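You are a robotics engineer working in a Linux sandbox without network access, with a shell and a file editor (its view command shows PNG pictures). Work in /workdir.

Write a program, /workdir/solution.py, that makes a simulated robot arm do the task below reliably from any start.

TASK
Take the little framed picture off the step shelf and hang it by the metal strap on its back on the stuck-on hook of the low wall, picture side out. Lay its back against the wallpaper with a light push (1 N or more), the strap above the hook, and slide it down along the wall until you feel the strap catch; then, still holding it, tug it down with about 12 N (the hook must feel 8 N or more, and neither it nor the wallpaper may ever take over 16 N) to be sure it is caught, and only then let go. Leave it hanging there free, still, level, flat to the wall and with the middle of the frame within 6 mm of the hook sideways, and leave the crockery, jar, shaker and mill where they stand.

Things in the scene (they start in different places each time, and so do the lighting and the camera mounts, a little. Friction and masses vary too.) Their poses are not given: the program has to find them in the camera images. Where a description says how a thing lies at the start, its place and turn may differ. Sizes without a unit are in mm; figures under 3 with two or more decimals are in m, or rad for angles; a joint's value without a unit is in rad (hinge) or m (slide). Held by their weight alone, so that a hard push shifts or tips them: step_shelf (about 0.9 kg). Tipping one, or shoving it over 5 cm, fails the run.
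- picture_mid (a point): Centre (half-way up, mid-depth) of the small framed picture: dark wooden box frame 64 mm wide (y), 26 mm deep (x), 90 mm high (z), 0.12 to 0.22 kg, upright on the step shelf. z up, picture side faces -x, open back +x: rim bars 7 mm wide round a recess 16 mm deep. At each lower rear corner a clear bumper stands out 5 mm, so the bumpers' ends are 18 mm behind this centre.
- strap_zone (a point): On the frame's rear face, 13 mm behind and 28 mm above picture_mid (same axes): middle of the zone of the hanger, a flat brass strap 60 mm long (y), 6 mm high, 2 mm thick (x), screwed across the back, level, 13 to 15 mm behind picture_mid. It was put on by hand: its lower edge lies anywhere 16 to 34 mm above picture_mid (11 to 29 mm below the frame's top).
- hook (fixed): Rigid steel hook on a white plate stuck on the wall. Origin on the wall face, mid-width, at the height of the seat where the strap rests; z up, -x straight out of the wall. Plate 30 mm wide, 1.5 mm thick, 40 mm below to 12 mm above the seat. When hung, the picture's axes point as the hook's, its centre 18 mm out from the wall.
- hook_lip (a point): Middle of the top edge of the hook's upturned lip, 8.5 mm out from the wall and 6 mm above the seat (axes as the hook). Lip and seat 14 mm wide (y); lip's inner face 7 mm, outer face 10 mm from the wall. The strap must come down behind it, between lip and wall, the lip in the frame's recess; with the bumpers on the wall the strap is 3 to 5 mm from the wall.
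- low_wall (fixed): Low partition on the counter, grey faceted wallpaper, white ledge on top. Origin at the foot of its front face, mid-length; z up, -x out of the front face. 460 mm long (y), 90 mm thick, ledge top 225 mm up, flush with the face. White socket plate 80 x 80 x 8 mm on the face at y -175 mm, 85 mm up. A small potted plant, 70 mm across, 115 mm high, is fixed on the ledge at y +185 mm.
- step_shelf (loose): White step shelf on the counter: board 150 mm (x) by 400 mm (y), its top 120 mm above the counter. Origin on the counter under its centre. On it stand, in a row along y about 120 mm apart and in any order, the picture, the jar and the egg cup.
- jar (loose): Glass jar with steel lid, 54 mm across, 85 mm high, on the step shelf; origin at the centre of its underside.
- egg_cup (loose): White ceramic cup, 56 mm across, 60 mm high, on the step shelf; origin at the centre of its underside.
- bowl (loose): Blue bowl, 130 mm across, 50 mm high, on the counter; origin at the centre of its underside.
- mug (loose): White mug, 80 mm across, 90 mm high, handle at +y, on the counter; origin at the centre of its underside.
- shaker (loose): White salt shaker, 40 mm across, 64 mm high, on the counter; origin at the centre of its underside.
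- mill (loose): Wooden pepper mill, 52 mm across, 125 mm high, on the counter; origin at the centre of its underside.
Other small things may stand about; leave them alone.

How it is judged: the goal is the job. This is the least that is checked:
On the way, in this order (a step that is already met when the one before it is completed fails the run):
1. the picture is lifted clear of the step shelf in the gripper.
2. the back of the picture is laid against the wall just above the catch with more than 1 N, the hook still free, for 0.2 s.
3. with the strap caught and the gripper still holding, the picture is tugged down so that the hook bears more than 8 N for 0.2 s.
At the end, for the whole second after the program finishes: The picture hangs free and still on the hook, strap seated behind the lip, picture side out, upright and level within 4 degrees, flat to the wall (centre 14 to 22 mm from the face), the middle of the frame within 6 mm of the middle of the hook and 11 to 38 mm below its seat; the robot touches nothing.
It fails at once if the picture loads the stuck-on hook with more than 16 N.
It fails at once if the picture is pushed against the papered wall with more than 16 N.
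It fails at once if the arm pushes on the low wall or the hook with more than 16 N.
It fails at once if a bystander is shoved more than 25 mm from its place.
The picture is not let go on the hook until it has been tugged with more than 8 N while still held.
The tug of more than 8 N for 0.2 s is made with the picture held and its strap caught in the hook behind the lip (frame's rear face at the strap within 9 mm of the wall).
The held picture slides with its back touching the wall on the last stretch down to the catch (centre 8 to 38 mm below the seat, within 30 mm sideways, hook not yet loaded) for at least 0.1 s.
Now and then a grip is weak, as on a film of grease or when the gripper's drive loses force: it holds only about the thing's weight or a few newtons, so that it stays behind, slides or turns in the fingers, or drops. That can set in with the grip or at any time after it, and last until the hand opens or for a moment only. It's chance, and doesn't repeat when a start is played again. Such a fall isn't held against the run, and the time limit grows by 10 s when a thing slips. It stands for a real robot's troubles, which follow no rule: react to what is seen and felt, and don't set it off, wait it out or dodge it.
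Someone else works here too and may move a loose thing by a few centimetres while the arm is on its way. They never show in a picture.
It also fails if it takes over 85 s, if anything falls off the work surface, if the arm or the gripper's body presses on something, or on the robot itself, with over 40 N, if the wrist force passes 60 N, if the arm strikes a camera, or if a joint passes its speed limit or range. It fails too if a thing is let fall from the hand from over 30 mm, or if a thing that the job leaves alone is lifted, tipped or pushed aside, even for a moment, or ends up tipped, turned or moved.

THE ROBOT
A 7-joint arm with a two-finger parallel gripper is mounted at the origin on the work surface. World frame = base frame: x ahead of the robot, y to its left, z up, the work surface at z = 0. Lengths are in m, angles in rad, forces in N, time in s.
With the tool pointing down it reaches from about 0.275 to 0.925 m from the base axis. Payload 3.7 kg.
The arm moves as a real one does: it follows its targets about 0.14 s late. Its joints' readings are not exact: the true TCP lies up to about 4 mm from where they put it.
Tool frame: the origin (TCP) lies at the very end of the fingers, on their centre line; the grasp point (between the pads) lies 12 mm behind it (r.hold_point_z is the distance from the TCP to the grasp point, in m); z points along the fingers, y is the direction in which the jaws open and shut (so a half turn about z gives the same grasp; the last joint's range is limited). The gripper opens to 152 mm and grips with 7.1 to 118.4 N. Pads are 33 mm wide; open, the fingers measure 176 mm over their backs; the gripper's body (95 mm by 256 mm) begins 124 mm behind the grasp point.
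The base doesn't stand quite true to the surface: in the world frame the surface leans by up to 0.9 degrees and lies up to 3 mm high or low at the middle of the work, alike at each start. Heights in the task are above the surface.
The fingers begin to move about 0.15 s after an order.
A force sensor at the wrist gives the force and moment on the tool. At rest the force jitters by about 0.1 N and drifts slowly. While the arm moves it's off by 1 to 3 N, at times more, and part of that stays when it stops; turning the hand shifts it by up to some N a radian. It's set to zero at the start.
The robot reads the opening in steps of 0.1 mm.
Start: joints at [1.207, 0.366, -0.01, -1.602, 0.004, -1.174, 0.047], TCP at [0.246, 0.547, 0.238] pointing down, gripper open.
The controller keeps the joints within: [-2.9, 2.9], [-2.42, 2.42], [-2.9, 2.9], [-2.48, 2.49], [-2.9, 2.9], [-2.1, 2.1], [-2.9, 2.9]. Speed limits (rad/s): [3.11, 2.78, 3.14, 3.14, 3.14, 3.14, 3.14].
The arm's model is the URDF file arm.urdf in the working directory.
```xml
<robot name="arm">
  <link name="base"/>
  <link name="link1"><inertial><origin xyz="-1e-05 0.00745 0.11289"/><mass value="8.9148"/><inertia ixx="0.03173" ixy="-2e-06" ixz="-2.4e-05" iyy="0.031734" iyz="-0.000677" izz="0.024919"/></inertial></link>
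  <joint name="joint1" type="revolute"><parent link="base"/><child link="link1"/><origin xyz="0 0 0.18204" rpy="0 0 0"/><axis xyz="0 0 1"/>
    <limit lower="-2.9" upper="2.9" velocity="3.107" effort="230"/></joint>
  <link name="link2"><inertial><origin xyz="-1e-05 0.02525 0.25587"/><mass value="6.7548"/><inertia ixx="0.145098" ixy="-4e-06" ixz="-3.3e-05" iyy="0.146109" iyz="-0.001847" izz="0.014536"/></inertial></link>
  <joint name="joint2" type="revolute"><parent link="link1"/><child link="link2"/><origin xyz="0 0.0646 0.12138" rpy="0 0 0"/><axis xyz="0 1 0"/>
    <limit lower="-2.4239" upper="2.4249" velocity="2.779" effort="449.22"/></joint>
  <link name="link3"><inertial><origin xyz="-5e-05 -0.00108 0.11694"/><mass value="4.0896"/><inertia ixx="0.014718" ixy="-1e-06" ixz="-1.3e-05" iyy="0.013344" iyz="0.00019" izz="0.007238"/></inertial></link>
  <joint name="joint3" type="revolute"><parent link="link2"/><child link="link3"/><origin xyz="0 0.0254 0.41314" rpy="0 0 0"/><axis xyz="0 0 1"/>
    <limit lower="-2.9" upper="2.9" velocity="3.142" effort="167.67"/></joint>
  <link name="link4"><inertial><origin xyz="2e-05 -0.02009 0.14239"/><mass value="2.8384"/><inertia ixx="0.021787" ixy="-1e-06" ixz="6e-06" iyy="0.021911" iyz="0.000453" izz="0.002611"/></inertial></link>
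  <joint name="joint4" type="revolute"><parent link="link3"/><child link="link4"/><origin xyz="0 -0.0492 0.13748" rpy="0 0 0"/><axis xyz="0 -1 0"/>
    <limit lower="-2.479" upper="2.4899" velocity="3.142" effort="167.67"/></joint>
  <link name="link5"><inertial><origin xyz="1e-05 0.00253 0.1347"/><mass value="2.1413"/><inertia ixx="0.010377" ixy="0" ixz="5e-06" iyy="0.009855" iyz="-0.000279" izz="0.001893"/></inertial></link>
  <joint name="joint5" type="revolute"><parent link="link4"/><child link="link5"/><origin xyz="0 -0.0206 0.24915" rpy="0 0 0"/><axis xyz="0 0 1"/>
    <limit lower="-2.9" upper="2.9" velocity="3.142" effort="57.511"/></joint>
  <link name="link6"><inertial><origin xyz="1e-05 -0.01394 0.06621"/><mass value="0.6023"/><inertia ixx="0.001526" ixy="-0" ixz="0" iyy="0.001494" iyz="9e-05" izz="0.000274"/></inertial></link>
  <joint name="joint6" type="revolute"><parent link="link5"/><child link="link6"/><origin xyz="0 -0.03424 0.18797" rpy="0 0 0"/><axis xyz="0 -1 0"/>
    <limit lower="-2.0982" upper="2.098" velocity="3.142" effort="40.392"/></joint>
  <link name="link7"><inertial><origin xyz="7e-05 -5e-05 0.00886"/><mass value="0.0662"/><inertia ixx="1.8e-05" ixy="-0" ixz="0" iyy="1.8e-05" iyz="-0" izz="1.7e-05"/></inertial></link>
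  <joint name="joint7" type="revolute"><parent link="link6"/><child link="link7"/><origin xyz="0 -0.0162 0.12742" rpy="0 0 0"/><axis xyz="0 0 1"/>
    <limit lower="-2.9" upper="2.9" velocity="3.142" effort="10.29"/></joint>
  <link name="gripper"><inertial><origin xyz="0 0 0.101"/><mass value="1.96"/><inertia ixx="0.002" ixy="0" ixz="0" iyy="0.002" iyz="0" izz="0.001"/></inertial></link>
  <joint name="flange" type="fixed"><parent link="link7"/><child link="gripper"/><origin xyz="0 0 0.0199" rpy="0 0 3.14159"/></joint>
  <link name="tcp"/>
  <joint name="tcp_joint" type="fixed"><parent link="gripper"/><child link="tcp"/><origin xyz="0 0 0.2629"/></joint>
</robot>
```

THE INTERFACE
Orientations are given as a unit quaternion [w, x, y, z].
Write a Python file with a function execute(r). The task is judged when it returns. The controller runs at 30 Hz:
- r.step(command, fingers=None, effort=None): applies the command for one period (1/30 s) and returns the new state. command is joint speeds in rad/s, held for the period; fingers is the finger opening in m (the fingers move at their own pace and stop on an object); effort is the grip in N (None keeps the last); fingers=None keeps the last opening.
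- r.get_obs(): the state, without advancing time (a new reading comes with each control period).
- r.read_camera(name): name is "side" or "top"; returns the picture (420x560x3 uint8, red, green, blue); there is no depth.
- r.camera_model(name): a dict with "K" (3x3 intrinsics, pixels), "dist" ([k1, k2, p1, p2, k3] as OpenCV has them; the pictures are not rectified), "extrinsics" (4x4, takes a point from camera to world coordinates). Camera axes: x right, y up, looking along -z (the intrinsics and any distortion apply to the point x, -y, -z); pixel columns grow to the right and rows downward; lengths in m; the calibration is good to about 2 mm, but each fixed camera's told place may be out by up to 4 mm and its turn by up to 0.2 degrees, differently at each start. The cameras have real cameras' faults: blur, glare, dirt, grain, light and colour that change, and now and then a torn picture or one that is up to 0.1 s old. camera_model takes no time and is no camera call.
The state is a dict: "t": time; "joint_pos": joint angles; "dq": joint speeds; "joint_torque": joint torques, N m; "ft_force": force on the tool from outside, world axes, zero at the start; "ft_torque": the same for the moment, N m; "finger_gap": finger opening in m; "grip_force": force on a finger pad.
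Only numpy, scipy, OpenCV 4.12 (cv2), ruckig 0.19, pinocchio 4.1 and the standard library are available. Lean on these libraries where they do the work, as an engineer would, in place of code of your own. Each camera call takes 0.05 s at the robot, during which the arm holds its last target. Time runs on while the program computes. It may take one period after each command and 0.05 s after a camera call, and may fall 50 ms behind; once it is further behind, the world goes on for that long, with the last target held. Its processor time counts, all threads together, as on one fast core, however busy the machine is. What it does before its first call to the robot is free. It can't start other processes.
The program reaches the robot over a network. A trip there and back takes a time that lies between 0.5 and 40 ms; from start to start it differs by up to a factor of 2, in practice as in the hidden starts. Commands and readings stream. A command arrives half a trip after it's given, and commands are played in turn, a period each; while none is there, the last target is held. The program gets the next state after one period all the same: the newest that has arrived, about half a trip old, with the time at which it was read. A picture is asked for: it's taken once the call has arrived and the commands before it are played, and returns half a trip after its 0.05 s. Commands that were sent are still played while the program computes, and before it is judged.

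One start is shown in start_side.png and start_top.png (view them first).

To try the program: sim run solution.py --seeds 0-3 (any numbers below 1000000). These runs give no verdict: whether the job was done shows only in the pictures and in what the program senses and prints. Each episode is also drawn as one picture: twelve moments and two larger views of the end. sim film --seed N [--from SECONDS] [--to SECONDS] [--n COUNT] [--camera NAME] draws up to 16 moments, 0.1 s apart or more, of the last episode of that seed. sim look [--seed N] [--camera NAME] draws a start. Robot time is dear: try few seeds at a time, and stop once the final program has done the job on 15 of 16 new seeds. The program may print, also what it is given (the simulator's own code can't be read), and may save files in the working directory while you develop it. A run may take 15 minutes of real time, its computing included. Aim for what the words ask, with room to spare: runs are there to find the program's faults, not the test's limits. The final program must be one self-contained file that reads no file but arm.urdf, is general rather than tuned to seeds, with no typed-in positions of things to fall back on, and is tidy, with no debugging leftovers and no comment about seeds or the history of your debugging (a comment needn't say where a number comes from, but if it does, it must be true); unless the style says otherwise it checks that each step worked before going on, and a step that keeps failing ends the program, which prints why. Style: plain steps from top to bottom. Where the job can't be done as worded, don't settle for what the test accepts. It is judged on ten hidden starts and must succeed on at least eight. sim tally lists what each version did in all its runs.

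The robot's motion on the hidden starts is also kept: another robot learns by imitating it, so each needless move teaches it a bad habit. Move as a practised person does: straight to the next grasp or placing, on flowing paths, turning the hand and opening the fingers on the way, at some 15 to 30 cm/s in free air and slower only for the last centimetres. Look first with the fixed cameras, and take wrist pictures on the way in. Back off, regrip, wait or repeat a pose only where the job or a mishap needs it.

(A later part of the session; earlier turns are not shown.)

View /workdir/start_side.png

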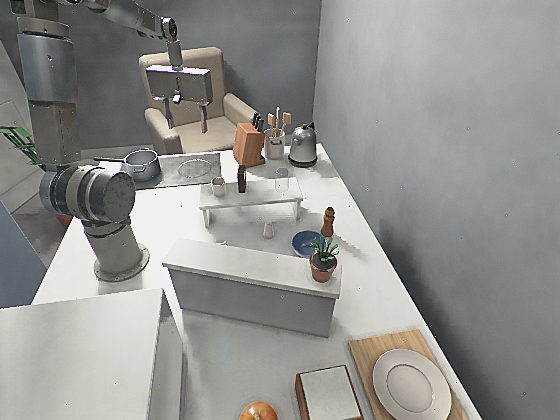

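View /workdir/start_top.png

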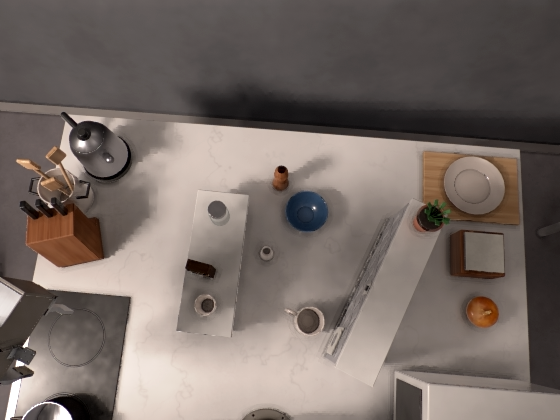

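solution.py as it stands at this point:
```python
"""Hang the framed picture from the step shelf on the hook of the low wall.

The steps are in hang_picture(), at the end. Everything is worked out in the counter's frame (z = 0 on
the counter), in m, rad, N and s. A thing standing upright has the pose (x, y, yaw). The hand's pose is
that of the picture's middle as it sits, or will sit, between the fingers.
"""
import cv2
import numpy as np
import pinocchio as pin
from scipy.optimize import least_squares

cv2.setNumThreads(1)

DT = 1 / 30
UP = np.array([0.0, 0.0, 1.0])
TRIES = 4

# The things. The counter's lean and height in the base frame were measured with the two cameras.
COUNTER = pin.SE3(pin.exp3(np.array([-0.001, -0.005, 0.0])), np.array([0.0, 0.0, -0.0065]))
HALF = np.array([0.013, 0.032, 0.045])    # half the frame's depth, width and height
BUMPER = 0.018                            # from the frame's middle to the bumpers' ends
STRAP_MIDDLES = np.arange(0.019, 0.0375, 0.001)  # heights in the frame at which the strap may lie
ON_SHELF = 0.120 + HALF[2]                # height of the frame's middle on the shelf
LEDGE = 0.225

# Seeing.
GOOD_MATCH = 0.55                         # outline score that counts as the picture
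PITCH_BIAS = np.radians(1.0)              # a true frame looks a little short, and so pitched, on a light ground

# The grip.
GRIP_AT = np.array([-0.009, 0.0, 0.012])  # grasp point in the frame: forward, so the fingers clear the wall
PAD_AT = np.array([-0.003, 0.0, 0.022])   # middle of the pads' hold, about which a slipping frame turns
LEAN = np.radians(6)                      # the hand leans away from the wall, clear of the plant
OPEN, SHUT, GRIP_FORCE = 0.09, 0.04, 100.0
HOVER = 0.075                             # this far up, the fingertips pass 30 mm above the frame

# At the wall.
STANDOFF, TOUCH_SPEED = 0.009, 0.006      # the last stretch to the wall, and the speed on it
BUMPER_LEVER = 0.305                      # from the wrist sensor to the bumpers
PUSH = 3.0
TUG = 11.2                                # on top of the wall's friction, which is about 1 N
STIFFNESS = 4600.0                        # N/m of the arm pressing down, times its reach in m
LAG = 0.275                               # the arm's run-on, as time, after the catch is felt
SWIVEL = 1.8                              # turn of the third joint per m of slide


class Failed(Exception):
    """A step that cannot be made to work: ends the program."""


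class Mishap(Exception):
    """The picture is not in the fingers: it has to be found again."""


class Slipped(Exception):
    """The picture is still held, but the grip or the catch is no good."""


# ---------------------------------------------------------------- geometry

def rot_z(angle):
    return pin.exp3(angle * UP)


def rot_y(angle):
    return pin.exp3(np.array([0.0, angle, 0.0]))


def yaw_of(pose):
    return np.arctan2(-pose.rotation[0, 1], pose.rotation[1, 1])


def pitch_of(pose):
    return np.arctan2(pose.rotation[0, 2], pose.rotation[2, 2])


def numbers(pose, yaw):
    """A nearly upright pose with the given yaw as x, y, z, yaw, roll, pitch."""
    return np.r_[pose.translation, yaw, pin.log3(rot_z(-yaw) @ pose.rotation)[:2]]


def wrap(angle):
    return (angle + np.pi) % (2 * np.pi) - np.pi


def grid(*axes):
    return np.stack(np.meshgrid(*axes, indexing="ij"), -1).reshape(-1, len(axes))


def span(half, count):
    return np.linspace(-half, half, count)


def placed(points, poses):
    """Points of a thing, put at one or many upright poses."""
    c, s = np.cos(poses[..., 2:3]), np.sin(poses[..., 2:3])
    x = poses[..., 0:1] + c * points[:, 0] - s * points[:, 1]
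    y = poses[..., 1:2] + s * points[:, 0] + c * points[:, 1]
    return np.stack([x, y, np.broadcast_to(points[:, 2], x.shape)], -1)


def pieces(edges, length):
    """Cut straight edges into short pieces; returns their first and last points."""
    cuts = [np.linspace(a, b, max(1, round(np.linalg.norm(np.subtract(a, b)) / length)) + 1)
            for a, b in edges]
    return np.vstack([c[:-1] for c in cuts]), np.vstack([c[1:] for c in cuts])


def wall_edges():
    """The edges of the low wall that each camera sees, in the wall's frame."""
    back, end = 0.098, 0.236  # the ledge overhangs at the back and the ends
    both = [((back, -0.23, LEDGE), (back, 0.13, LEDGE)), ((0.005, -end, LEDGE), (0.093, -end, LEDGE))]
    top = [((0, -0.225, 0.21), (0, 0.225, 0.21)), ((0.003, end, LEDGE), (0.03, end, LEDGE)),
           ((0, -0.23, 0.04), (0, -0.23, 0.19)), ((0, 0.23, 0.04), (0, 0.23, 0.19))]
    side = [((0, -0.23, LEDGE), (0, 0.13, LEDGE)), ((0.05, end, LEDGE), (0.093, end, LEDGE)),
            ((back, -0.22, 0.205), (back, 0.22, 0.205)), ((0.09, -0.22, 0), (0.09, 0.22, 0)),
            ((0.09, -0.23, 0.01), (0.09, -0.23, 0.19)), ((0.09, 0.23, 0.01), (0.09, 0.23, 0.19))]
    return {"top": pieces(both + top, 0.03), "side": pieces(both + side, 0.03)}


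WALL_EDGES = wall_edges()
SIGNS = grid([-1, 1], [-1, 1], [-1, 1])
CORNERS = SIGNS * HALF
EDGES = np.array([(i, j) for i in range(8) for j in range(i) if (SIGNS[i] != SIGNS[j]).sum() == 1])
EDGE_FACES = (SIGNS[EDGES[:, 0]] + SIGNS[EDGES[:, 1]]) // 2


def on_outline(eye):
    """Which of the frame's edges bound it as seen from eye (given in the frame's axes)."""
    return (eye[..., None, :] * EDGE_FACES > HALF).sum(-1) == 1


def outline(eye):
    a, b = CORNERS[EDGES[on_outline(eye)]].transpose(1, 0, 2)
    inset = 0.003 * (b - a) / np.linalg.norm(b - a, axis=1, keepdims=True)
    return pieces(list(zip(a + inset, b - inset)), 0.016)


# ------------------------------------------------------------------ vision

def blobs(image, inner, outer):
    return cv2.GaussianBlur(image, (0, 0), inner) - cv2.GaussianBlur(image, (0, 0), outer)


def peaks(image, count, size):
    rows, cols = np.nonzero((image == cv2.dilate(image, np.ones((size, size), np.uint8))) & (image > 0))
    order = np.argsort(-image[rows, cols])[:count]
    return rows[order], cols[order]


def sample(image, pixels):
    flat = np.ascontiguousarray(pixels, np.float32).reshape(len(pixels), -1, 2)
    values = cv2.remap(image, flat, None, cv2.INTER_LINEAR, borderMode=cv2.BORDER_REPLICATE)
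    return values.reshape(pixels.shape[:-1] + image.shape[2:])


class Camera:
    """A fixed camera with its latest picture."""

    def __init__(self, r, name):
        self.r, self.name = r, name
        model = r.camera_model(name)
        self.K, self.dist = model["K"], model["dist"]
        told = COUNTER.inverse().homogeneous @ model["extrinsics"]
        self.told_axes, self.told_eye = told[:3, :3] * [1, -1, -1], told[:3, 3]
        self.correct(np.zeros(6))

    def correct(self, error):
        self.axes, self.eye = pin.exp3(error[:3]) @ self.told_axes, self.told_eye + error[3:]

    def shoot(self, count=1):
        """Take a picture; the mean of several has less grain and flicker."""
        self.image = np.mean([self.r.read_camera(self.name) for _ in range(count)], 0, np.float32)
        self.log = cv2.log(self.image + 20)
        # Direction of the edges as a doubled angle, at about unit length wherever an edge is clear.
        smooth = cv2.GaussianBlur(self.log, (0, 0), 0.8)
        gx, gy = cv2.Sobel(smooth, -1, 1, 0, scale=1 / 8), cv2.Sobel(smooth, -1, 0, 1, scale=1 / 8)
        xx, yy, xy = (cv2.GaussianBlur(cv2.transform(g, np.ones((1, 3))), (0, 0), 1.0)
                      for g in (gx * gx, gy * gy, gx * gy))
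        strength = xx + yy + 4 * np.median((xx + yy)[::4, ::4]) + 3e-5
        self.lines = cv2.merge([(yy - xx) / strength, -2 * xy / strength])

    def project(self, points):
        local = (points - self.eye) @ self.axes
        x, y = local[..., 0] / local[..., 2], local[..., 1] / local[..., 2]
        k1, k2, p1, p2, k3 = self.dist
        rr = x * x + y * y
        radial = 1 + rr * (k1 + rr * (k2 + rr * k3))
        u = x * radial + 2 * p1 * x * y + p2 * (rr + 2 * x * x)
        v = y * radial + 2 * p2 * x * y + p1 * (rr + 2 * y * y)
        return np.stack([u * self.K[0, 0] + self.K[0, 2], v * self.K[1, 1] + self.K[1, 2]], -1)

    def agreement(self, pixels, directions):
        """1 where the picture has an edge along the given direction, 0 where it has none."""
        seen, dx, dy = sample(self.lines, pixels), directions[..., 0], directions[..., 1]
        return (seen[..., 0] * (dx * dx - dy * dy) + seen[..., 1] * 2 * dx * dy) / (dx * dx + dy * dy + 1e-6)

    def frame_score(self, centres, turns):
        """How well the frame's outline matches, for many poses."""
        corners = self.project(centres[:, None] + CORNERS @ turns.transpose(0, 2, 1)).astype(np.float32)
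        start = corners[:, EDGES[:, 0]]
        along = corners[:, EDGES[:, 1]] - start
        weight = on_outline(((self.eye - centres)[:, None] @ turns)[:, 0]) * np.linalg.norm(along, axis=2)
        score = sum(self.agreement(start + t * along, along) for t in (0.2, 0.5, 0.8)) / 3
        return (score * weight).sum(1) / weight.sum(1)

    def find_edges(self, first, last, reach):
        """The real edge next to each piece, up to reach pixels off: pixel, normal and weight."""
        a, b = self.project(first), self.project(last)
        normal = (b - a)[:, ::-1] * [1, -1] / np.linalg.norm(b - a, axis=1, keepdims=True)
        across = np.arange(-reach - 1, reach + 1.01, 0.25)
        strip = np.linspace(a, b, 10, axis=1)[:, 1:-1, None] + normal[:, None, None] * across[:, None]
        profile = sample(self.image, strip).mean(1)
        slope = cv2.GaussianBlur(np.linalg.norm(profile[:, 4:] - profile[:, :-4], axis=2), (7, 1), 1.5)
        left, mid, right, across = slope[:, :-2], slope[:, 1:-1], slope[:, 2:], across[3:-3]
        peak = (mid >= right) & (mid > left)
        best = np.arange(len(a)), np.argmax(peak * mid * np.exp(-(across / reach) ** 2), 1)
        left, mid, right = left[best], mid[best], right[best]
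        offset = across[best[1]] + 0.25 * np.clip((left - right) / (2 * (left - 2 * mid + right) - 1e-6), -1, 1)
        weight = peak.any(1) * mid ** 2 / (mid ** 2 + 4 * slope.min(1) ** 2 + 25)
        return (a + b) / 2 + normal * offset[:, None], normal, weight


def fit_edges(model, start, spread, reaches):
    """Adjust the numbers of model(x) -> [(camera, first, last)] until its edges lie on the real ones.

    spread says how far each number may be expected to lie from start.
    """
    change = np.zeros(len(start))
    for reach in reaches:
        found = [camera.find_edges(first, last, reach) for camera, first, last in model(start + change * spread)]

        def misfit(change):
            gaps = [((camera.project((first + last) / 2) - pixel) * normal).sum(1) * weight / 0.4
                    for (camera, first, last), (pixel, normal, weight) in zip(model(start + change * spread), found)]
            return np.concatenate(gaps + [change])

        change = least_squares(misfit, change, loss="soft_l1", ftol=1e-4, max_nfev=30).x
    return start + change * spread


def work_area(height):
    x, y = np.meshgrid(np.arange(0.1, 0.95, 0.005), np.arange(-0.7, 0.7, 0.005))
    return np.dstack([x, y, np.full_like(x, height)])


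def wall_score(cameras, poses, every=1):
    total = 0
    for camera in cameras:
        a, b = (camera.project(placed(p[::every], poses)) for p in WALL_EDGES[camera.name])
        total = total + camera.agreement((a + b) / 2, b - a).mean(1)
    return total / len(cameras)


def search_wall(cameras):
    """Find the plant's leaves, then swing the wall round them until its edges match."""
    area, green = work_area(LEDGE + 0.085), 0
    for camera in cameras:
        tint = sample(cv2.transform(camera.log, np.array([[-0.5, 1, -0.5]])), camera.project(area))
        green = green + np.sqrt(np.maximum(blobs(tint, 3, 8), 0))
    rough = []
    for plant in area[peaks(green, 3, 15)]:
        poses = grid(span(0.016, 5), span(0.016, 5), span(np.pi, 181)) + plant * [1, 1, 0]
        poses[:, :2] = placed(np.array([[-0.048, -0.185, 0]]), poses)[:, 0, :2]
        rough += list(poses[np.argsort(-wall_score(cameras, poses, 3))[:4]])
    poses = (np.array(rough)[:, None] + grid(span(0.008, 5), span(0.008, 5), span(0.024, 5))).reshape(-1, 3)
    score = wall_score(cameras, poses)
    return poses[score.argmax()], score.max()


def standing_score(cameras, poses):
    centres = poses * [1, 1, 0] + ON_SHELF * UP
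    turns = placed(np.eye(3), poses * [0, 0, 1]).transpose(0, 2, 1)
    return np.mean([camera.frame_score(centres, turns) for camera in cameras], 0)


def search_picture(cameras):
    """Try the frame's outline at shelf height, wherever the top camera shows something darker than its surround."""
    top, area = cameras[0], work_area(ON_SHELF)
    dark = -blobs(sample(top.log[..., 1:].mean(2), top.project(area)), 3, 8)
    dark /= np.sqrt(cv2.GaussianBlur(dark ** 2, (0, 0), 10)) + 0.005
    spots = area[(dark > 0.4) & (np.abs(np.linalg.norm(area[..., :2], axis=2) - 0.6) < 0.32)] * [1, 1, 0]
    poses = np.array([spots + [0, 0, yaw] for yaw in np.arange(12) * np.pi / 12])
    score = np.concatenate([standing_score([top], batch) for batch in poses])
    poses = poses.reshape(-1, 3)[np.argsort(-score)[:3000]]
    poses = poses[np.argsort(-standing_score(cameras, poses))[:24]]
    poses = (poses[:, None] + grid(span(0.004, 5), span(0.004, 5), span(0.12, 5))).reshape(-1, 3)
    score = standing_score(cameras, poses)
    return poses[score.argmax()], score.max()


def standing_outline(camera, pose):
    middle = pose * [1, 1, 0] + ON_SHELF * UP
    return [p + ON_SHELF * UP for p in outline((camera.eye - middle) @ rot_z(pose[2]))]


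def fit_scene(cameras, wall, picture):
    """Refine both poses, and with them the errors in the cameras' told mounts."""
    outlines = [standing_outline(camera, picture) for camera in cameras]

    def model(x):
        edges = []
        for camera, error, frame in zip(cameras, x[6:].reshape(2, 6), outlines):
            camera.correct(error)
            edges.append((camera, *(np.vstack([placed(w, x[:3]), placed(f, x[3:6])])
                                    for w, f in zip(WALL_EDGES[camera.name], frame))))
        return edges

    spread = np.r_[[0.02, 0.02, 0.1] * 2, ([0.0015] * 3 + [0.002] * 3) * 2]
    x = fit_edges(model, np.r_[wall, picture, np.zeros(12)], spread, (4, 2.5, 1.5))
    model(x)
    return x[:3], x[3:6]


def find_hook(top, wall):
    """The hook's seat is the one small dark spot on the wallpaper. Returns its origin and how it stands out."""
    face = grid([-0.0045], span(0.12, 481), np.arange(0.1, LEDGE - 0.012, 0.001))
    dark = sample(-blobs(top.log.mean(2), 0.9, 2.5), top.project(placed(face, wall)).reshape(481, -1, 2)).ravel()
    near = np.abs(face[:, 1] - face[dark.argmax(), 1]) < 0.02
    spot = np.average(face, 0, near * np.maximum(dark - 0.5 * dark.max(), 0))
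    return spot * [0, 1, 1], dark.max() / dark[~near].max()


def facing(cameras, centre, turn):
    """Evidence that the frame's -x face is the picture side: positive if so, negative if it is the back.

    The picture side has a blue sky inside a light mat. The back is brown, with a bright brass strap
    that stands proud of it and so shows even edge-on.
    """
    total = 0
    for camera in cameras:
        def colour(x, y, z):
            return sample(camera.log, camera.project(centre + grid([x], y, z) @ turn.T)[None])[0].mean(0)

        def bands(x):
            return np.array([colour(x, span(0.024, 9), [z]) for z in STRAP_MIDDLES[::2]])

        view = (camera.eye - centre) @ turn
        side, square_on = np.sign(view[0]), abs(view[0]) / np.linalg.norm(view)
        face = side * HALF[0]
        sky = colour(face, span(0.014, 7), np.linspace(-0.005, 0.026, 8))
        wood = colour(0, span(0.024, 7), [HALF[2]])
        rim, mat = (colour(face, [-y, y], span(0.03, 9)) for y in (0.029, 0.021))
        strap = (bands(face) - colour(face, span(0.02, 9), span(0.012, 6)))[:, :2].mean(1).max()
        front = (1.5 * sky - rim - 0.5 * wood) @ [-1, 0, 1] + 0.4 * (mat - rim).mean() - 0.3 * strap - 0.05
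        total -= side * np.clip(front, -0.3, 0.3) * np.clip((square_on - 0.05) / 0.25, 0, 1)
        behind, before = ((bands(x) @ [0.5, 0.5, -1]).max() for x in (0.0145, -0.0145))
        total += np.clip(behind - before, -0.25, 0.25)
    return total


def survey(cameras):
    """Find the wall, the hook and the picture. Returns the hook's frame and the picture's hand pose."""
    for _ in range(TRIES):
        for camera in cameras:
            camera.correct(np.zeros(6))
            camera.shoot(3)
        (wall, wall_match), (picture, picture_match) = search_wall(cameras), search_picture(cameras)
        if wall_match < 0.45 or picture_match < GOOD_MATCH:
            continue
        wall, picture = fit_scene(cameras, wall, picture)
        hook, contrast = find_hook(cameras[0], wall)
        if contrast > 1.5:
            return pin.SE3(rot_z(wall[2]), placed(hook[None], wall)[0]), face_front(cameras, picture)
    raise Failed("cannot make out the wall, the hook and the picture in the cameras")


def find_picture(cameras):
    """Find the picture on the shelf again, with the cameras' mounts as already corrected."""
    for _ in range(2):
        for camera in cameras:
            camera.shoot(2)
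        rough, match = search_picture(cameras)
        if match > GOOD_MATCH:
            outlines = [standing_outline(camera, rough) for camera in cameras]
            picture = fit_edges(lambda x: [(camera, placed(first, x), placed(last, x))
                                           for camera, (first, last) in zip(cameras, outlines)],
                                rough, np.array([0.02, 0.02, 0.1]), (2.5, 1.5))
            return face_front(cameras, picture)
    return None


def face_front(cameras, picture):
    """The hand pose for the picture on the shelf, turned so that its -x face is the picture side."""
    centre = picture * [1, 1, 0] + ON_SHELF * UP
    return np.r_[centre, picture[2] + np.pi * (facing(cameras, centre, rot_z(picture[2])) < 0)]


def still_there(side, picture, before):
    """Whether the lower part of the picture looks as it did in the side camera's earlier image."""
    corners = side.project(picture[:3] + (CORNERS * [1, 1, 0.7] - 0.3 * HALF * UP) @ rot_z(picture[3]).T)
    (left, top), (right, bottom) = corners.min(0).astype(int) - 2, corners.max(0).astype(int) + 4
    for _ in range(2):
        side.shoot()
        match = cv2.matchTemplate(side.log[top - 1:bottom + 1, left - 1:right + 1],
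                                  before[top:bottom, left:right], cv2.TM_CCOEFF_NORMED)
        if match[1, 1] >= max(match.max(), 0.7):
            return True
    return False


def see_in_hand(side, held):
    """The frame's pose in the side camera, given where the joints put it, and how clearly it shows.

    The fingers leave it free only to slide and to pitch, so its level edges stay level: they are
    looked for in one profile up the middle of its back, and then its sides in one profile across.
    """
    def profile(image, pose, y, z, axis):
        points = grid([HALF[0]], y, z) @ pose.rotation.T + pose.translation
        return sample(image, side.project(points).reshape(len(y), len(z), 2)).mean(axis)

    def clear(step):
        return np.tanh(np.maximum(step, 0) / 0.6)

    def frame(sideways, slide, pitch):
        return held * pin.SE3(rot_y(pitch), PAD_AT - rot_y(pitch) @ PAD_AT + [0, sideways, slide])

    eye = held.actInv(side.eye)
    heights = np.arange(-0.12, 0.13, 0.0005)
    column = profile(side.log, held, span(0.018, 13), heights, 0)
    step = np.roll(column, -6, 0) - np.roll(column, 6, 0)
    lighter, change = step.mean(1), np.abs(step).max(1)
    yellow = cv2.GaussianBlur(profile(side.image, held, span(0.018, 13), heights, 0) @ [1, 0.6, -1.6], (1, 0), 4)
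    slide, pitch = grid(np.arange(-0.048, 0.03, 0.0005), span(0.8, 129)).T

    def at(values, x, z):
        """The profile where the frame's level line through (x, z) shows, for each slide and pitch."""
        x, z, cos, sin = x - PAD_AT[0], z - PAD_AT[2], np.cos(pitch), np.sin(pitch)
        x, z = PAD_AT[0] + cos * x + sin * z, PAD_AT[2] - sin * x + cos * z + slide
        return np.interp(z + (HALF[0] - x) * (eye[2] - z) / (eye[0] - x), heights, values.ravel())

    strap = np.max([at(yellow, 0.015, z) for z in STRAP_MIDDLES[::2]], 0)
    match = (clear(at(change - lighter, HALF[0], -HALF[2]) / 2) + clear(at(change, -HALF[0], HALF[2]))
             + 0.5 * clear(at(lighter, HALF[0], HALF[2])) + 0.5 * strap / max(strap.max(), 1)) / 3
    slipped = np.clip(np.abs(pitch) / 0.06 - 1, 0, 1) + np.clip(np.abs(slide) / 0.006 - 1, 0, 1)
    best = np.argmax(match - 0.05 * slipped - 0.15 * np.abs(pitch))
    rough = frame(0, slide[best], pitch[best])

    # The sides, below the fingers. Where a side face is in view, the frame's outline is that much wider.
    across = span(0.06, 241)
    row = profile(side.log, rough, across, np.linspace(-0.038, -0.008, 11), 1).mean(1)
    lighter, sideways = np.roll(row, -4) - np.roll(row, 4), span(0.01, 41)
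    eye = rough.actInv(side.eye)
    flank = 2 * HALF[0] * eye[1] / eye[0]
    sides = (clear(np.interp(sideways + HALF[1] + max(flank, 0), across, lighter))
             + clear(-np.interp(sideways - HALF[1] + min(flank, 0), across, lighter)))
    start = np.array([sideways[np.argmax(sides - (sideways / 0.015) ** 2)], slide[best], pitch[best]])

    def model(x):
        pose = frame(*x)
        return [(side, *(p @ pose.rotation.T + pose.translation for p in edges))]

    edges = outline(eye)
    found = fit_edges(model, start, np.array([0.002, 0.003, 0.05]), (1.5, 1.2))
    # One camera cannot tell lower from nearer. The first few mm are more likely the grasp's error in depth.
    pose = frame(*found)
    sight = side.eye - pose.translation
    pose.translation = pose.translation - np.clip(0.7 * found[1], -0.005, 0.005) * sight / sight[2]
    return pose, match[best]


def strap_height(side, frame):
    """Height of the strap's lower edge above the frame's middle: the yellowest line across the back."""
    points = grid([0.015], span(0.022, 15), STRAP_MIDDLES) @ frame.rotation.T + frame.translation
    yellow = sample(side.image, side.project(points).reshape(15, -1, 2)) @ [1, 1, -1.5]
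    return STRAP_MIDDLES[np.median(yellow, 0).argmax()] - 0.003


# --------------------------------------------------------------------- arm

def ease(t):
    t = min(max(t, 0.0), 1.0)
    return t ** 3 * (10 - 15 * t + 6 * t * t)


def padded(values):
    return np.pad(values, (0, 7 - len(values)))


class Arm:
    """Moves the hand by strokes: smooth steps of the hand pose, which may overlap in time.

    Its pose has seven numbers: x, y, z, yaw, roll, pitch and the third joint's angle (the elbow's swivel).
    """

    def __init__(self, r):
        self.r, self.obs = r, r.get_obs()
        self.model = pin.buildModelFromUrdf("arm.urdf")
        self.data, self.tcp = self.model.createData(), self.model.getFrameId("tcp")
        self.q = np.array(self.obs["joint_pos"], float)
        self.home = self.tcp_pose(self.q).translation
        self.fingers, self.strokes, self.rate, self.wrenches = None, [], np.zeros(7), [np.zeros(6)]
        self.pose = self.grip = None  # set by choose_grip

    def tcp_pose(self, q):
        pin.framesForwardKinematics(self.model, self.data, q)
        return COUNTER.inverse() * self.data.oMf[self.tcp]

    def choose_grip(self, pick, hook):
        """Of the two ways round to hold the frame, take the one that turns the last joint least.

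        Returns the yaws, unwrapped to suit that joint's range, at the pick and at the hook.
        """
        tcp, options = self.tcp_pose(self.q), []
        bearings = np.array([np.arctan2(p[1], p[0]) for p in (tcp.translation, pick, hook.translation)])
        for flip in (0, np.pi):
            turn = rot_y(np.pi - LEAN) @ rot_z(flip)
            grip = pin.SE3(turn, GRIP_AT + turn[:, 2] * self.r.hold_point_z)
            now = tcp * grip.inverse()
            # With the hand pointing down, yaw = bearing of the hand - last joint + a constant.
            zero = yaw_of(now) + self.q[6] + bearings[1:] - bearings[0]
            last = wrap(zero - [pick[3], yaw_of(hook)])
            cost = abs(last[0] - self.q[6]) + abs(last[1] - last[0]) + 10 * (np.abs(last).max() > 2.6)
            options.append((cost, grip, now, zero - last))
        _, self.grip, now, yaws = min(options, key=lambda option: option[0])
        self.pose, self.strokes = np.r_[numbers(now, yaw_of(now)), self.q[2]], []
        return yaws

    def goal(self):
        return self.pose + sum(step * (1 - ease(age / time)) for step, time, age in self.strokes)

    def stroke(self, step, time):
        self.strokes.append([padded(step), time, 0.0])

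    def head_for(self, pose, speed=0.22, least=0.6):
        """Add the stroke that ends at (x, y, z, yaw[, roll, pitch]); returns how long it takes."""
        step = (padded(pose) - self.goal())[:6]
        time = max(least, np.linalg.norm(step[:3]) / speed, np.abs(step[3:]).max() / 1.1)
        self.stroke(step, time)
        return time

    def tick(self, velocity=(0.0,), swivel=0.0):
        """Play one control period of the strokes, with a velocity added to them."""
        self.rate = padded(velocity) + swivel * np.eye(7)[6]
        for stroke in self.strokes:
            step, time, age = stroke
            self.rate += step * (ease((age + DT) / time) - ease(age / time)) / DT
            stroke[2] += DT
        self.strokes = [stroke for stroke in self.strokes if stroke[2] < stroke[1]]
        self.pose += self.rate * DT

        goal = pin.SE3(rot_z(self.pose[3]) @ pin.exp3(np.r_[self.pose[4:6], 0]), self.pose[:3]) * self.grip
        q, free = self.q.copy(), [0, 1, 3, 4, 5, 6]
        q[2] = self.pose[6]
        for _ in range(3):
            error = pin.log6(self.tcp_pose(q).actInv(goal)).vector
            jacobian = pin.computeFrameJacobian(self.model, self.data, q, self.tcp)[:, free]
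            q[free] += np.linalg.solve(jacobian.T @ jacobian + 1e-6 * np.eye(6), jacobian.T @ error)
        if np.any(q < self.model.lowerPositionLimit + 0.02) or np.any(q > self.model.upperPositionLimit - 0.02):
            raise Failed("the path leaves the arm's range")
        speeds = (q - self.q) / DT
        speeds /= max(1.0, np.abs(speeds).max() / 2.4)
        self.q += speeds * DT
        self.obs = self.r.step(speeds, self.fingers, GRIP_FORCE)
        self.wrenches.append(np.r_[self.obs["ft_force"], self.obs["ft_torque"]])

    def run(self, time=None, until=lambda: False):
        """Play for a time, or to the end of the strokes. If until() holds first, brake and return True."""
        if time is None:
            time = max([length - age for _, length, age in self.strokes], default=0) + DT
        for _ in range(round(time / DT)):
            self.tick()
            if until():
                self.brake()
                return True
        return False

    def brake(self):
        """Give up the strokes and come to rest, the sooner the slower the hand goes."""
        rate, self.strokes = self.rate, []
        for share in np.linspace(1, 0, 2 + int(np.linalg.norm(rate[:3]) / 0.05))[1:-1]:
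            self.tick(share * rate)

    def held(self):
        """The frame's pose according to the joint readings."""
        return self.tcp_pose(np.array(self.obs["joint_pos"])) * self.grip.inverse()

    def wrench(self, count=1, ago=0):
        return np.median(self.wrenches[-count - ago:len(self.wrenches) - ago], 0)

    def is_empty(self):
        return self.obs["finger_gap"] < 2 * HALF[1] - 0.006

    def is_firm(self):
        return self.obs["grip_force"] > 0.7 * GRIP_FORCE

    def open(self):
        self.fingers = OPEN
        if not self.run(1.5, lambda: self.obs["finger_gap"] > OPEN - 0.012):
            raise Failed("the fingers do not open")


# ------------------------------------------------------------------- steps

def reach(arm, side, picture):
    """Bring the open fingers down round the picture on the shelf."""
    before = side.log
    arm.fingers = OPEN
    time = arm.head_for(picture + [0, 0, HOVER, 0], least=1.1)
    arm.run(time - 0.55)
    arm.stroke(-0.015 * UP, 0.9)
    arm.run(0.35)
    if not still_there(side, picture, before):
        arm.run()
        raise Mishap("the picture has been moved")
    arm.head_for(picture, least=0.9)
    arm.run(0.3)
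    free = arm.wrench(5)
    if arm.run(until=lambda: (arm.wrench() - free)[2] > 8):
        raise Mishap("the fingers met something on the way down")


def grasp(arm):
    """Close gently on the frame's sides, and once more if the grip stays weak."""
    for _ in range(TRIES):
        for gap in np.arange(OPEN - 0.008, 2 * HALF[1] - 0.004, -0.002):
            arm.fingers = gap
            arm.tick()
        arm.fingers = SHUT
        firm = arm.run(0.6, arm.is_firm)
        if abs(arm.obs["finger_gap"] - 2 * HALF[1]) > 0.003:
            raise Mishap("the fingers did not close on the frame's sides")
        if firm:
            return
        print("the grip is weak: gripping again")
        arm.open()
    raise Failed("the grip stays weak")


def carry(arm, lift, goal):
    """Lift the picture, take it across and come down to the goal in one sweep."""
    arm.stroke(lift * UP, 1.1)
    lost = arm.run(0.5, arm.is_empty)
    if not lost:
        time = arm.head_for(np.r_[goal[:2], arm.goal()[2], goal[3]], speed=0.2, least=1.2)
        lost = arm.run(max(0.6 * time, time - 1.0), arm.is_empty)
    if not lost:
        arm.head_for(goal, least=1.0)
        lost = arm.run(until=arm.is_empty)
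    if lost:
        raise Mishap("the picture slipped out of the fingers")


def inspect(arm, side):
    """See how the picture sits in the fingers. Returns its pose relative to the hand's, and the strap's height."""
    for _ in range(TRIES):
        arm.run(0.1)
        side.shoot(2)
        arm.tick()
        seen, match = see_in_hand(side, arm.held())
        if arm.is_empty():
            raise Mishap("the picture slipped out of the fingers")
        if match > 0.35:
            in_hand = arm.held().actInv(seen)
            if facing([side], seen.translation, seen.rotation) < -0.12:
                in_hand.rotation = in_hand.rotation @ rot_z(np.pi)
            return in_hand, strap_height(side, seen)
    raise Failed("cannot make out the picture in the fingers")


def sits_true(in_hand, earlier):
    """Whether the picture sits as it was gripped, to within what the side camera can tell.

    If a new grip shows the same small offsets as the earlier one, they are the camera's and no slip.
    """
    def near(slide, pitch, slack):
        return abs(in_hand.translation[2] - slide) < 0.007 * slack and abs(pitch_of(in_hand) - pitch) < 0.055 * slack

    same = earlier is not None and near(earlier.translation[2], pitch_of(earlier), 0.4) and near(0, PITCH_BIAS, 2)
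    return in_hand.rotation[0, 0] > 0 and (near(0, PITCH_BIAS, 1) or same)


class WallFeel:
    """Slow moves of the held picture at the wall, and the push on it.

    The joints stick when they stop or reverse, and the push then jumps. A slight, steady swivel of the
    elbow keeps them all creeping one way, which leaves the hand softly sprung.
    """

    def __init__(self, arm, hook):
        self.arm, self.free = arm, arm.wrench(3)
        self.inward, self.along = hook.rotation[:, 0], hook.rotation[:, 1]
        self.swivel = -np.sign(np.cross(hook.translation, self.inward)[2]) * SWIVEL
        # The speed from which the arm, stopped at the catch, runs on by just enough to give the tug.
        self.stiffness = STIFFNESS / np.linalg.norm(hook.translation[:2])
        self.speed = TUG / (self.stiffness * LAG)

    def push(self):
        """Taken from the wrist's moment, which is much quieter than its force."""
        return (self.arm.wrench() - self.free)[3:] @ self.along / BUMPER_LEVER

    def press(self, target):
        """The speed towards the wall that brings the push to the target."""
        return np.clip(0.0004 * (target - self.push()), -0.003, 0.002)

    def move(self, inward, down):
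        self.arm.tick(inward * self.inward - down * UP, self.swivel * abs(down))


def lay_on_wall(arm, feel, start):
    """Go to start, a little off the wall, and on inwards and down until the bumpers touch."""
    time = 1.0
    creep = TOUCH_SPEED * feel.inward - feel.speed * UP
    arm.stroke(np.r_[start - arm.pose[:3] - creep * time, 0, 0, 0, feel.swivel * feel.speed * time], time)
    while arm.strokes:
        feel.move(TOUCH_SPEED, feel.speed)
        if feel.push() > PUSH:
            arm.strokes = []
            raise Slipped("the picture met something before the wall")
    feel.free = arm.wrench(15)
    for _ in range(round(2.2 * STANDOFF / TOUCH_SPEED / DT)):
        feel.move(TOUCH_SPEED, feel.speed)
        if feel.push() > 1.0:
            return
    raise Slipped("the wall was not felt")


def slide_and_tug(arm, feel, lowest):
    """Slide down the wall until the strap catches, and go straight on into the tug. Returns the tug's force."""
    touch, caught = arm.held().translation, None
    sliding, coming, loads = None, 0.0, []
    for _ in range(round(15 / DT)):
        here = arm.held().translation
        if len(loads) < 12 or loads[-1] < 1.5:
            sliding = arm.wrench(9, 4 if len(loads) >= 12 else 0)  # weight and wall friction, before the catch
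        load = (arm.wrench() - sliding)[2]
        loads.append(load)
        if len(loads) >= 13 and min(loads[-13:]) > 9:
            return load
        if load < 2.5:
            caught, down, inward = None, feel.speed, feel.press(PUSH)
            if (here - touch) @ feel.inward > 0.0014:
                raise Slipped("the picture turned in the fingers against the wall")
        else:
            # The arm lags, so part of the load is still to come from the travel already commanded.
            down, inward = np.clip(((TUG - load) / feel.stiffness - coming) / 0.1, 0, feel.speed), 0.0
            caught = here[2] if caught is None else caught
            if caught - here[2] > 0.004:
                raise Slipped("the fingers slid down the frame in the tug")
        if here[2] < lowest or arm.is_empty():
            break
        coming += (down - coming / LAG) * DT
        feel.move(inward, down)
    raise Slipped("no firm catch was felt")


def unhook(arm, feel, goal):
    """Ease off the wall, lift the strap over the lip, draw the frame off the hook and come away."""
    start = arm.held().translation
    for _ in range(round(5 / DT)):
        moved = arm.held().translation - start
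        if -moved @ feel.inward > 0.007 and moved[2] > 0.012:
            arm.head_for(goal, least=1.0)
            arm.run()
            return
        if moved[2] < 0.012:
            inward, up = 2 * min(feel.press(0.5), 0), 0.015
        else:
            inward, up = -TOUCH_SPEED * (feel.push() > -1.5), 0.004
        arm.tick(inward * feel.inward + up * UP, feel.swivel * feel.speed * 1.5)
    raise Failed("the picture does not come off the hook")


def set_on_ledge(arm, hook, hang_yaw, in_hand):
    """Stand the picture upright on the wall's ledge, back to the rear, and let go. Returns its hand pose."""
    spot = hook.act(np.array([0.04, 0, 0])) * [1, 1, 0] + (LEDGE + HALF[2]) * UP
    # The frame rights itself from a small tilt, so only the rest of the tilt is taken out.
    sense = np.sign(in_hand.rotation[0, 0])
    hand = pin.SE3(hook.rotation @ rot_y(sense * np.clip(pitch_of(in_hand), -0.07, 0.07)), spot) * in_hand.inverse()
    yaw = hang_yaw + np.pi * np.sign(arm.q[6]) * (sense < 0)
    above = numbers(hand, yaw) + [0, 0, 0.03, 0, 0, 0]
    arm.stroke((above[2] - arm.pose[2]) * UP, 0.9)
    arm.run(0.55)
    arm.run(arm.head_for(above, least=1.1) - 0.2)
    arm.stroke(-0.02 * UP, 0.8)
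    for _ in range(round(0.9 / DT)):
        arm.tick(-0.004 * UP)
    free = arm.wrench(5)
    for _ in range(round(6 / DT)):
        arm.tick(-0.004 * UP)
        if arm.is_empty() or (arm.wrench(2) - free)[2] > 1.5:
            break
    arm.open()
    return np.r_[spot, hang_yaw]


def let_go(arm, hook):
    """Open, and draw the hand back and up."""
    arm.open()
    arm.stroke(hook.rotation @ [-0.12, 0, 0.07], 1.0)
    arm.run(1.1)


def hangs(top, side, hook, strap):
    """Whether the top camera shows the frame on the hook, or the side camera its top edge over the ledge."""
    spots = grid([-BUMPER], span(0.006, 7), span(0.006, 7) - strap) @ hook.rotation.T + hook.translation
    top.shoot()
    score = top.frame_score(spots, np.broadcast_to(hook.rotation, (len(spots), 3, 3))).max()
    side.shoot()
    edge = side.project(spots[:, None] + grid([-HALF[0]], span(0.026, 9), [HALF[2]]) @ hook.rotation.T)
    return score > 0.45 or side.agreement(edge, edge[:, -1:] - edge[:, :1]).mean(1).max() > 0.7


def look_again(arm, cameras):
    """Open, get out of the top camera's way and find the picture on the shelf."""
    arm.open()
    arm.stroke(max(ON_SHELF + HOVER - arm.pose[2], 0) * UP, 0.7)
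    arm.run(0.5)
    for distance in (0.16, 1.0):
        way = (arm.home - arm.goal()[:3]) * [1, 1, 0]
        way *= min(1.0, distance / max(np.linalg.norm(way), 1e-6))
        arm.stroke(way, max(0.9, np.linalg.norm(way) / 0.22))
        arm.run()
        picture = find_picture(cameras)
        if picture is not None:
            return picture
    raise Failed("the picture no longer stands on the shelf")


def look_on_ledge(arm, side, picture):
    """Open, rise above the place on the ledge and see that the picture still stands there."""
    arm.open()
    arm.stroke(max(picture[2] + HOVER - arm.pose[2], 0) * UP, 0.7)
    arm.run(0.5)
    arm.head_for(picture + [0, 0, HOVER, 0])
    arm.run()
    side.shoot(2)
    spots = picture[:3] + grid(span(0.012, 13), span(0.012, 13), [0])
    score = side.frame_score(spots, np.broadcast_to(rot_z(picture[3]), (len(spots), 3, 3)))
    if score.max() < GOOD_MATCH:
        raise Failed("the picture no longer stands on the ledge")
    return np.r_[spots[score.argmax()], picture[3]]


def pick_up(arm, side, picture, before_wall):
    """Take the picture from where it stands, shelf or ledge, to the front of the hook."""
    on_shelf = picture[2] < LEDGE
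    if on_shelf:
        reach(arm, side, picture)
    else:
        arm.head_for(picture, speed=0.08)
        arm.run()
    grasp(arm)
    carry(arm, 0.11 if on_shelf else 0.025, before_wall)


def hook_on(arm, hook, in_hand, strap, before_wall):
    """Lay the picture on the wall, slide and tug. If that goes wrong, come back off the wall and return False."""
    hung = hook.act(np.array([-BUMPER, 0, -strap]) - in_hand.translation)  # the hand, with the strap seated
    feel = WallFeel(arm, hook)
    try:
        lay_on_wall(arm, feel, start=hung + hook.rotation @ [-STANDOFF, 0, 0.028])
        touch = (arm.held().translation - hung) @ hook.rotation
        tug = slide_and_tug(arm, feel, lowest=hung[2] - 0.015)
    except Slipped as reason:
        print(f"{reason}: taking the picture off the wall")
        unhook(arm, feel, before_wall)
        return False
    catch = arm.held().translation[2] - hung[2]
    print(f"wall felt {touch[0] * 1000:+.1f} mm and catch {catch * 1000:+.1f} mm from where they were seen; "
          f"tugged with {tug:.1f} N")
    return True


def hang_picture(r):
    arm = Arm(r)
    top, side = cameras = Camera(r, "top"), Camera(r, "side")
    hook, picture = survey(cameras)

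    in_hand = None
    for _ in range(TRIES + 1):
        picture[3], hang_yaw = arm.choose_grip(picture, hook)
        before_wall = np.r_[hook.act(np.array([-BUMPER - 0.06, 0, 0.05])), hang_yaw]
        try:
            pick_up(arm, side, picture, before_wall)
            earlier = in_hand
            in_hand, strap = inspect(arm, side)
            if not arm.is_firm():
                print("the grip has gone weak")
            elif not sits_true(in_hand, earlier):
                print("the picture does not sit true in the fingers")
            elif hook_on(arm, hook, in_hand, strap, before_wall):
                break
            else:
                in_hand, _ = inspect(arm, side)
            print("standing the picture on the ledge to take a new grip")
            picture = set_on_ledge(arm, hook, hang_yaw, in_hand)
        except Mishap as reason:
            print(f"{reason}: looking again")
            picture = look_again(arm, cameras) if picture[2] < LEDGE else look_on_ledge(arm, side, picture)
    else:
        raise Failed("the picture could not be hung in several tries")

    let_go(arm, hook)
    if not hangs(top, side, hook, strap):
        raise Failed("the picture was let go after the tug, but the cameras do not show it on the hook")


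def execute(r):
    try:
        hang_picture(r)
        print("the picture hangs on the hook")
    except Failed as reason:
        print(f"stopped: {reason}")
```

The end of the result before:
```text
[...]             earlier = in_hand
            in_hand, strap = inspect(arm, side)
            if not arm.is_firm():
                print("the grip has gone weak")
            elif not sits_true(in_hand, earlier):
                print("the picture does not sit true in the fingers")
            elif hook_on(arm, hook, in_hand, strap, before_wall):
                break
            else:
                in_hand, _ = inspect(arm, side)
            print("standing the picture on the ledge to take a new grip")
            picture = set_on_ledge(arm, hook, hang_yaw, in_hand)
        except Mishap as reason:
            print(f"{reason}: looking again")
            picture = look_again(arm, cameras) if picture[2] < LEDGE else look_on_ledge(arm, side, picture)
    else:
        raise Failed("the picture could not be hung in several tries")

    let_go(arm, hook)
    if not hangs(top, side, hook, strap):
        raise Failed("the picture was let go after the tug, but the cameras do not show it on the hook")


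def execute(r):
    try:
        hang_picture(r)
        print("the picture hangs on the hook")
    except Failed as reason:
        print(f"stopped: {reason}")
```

```bash
cd /workdir; python - <<'E'
s=open('solution.py').read()
s=s.replace("carry(arm, 0.11 if on_shelf else 0.025, before_wall)","carry(arm, 0.11 if on_shelf else 0.08, before_wall)")
s=s.replace("speed=0.22, least=0.6","speed=0.19, least=0.6").replace("goal[3]], speed=0.2, least","goal[3]], least").replace("np.linalg.norm(way) / 0.22","np.linalg.norm(way) / 0.19")
s=s.replace("speed=0.19,","speed=SPEED,").replace("/ 0.19))","/ SPEED))").replace("TRIES = 4\n","TRIES = 4\nSPEED = 0.19                              # mean speed of a stroke in free air\n")
s=s.replace('"""Close gently on the frame\'s sides, and once more if the grip stays weak."""','"""Close gently on the frame\'s sides; open and close again if the grip stays weak."""')
s=s.replace('''    sliding, coming, loads = None, 0.0, []
''','''    coming, loads = 0.0, []
''').replace('''        if len(loads) < 12 or loads[-1] < 1.5:
            sliding = arm.wrench(9, 4 if len(loads) >= 12 else 0)  # weight and wall friction, before the catch
''','''        # The load is measured from the weight and wall friction felt just before the catch.
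        if len(loads) < 12:
            sliding = arm.wrench(9)
        elif loads[-1] < 1.5:
            sliding = arm.wrench(9, ago=4)
''')
open('solution.py','w').write(s)
E
sim run solution.py --seeds 200-207 | sed 's/(forces smoothed.*limit)//' | grep -v printed:
```

```text
seed 200: ran (17.23 s, 0.42 s of it while the program computed)
  peaks : {'wrist_N': 9.72, 'joint_speed': 0.33}
    wall felt +1.3 mm and catch +1.3 mm from where they were seen; tugged with 10.5 N
    the picture hangs on the hook
seed 201: ran (18.03 s, 0.37 s of it while the program computed)
  peaks : {'wrist_N': 13.58, 'joint_speed': 0.73}
    wall felt +0.2 mm and catch -0.3 mm from where they were seen; tugged with 13.4 N
    the picture hangs on the hook
seed 202: ran (16.79 s, 0.38 s of it while the program computed)
  peaks : {'wrist_N': 11.85, 'joint_speed': 0.36}
    wall felt +2.5 mm and catch +3.3 mm from where they were seen; tugged with 11.3 N
    the picture hangs on the hook
seed 203: ran (17.76 s, 0.47 s of it while the program computed)
  peaks : {'wrist_N': 10.59, 'joint_speed': 0.71}
    wall felt +1.9 mm and catch +2.7 mm from where they were seen; tugged with 10.8 N
    the picture hangs on the hook
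seed 204: ran (22.64 s, 0.62 s of it while the program computed)
  peaks : {'wrist_N': 10.72, 'joint_speed': 0.53}
    the picture slipped out of the fingers: looking again
    wall felt +0.6 mm and catch +1.4 mm from where they were seen; tugged with 11.4 N
    the picture hangs on the hook
seed 205: ran (18.23 s, 0.41 s of it while the program computed)
  peaks : {'wrist_N': 12.81, 'joint_speed': 0.59}
    wall felt +0.7 mm and catch +0.2 mm from where they were seen; tugged with 12.3 N
    the picture hangs on the hook
seed 206: ran (24.95 s, 0.66 s of it while the program computed)
  peaks : {'wrist_N': 13.05, 'joint_speed': 0.6}
    the picture slipped out of the fingers: looking again
    wall felt +0.3 mm and catch +0.8 mm from where they were seen; tugged with 12.3 N
    the picture hangs on the hook
seed 207: ran (18.82 s, 0.39 s of it while the program computed)
  peaks : {'wrist_N': 12.43, 'joint_speed': 0.58}
    wall felt +1.7 mm and catch +0.0 mm from where they were seen; tugged with 11.1 N
    the picture hangs on the hook
seed 200 drawn, picture: /workdir/pics/film_79_200.png
seed 201 drawn, picture: /workdir/pics/film_79_201.png
seed 202 drawn, picture: /workdir/pics/film_79_202.png
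seed 203 drawn, picture: /workdir/pics/film_79_203.png
seed 204 drawn, picture: /workdir/pics/film_79_204.png
seed 205 drawn, picture: /workdir/pics/film_79_205.png
seed 206 drawn, picture: /workdir/pics/film_79_206.png
seed 207 drawn, picture: /workdir/pics/film_79_207.png
8 run
```

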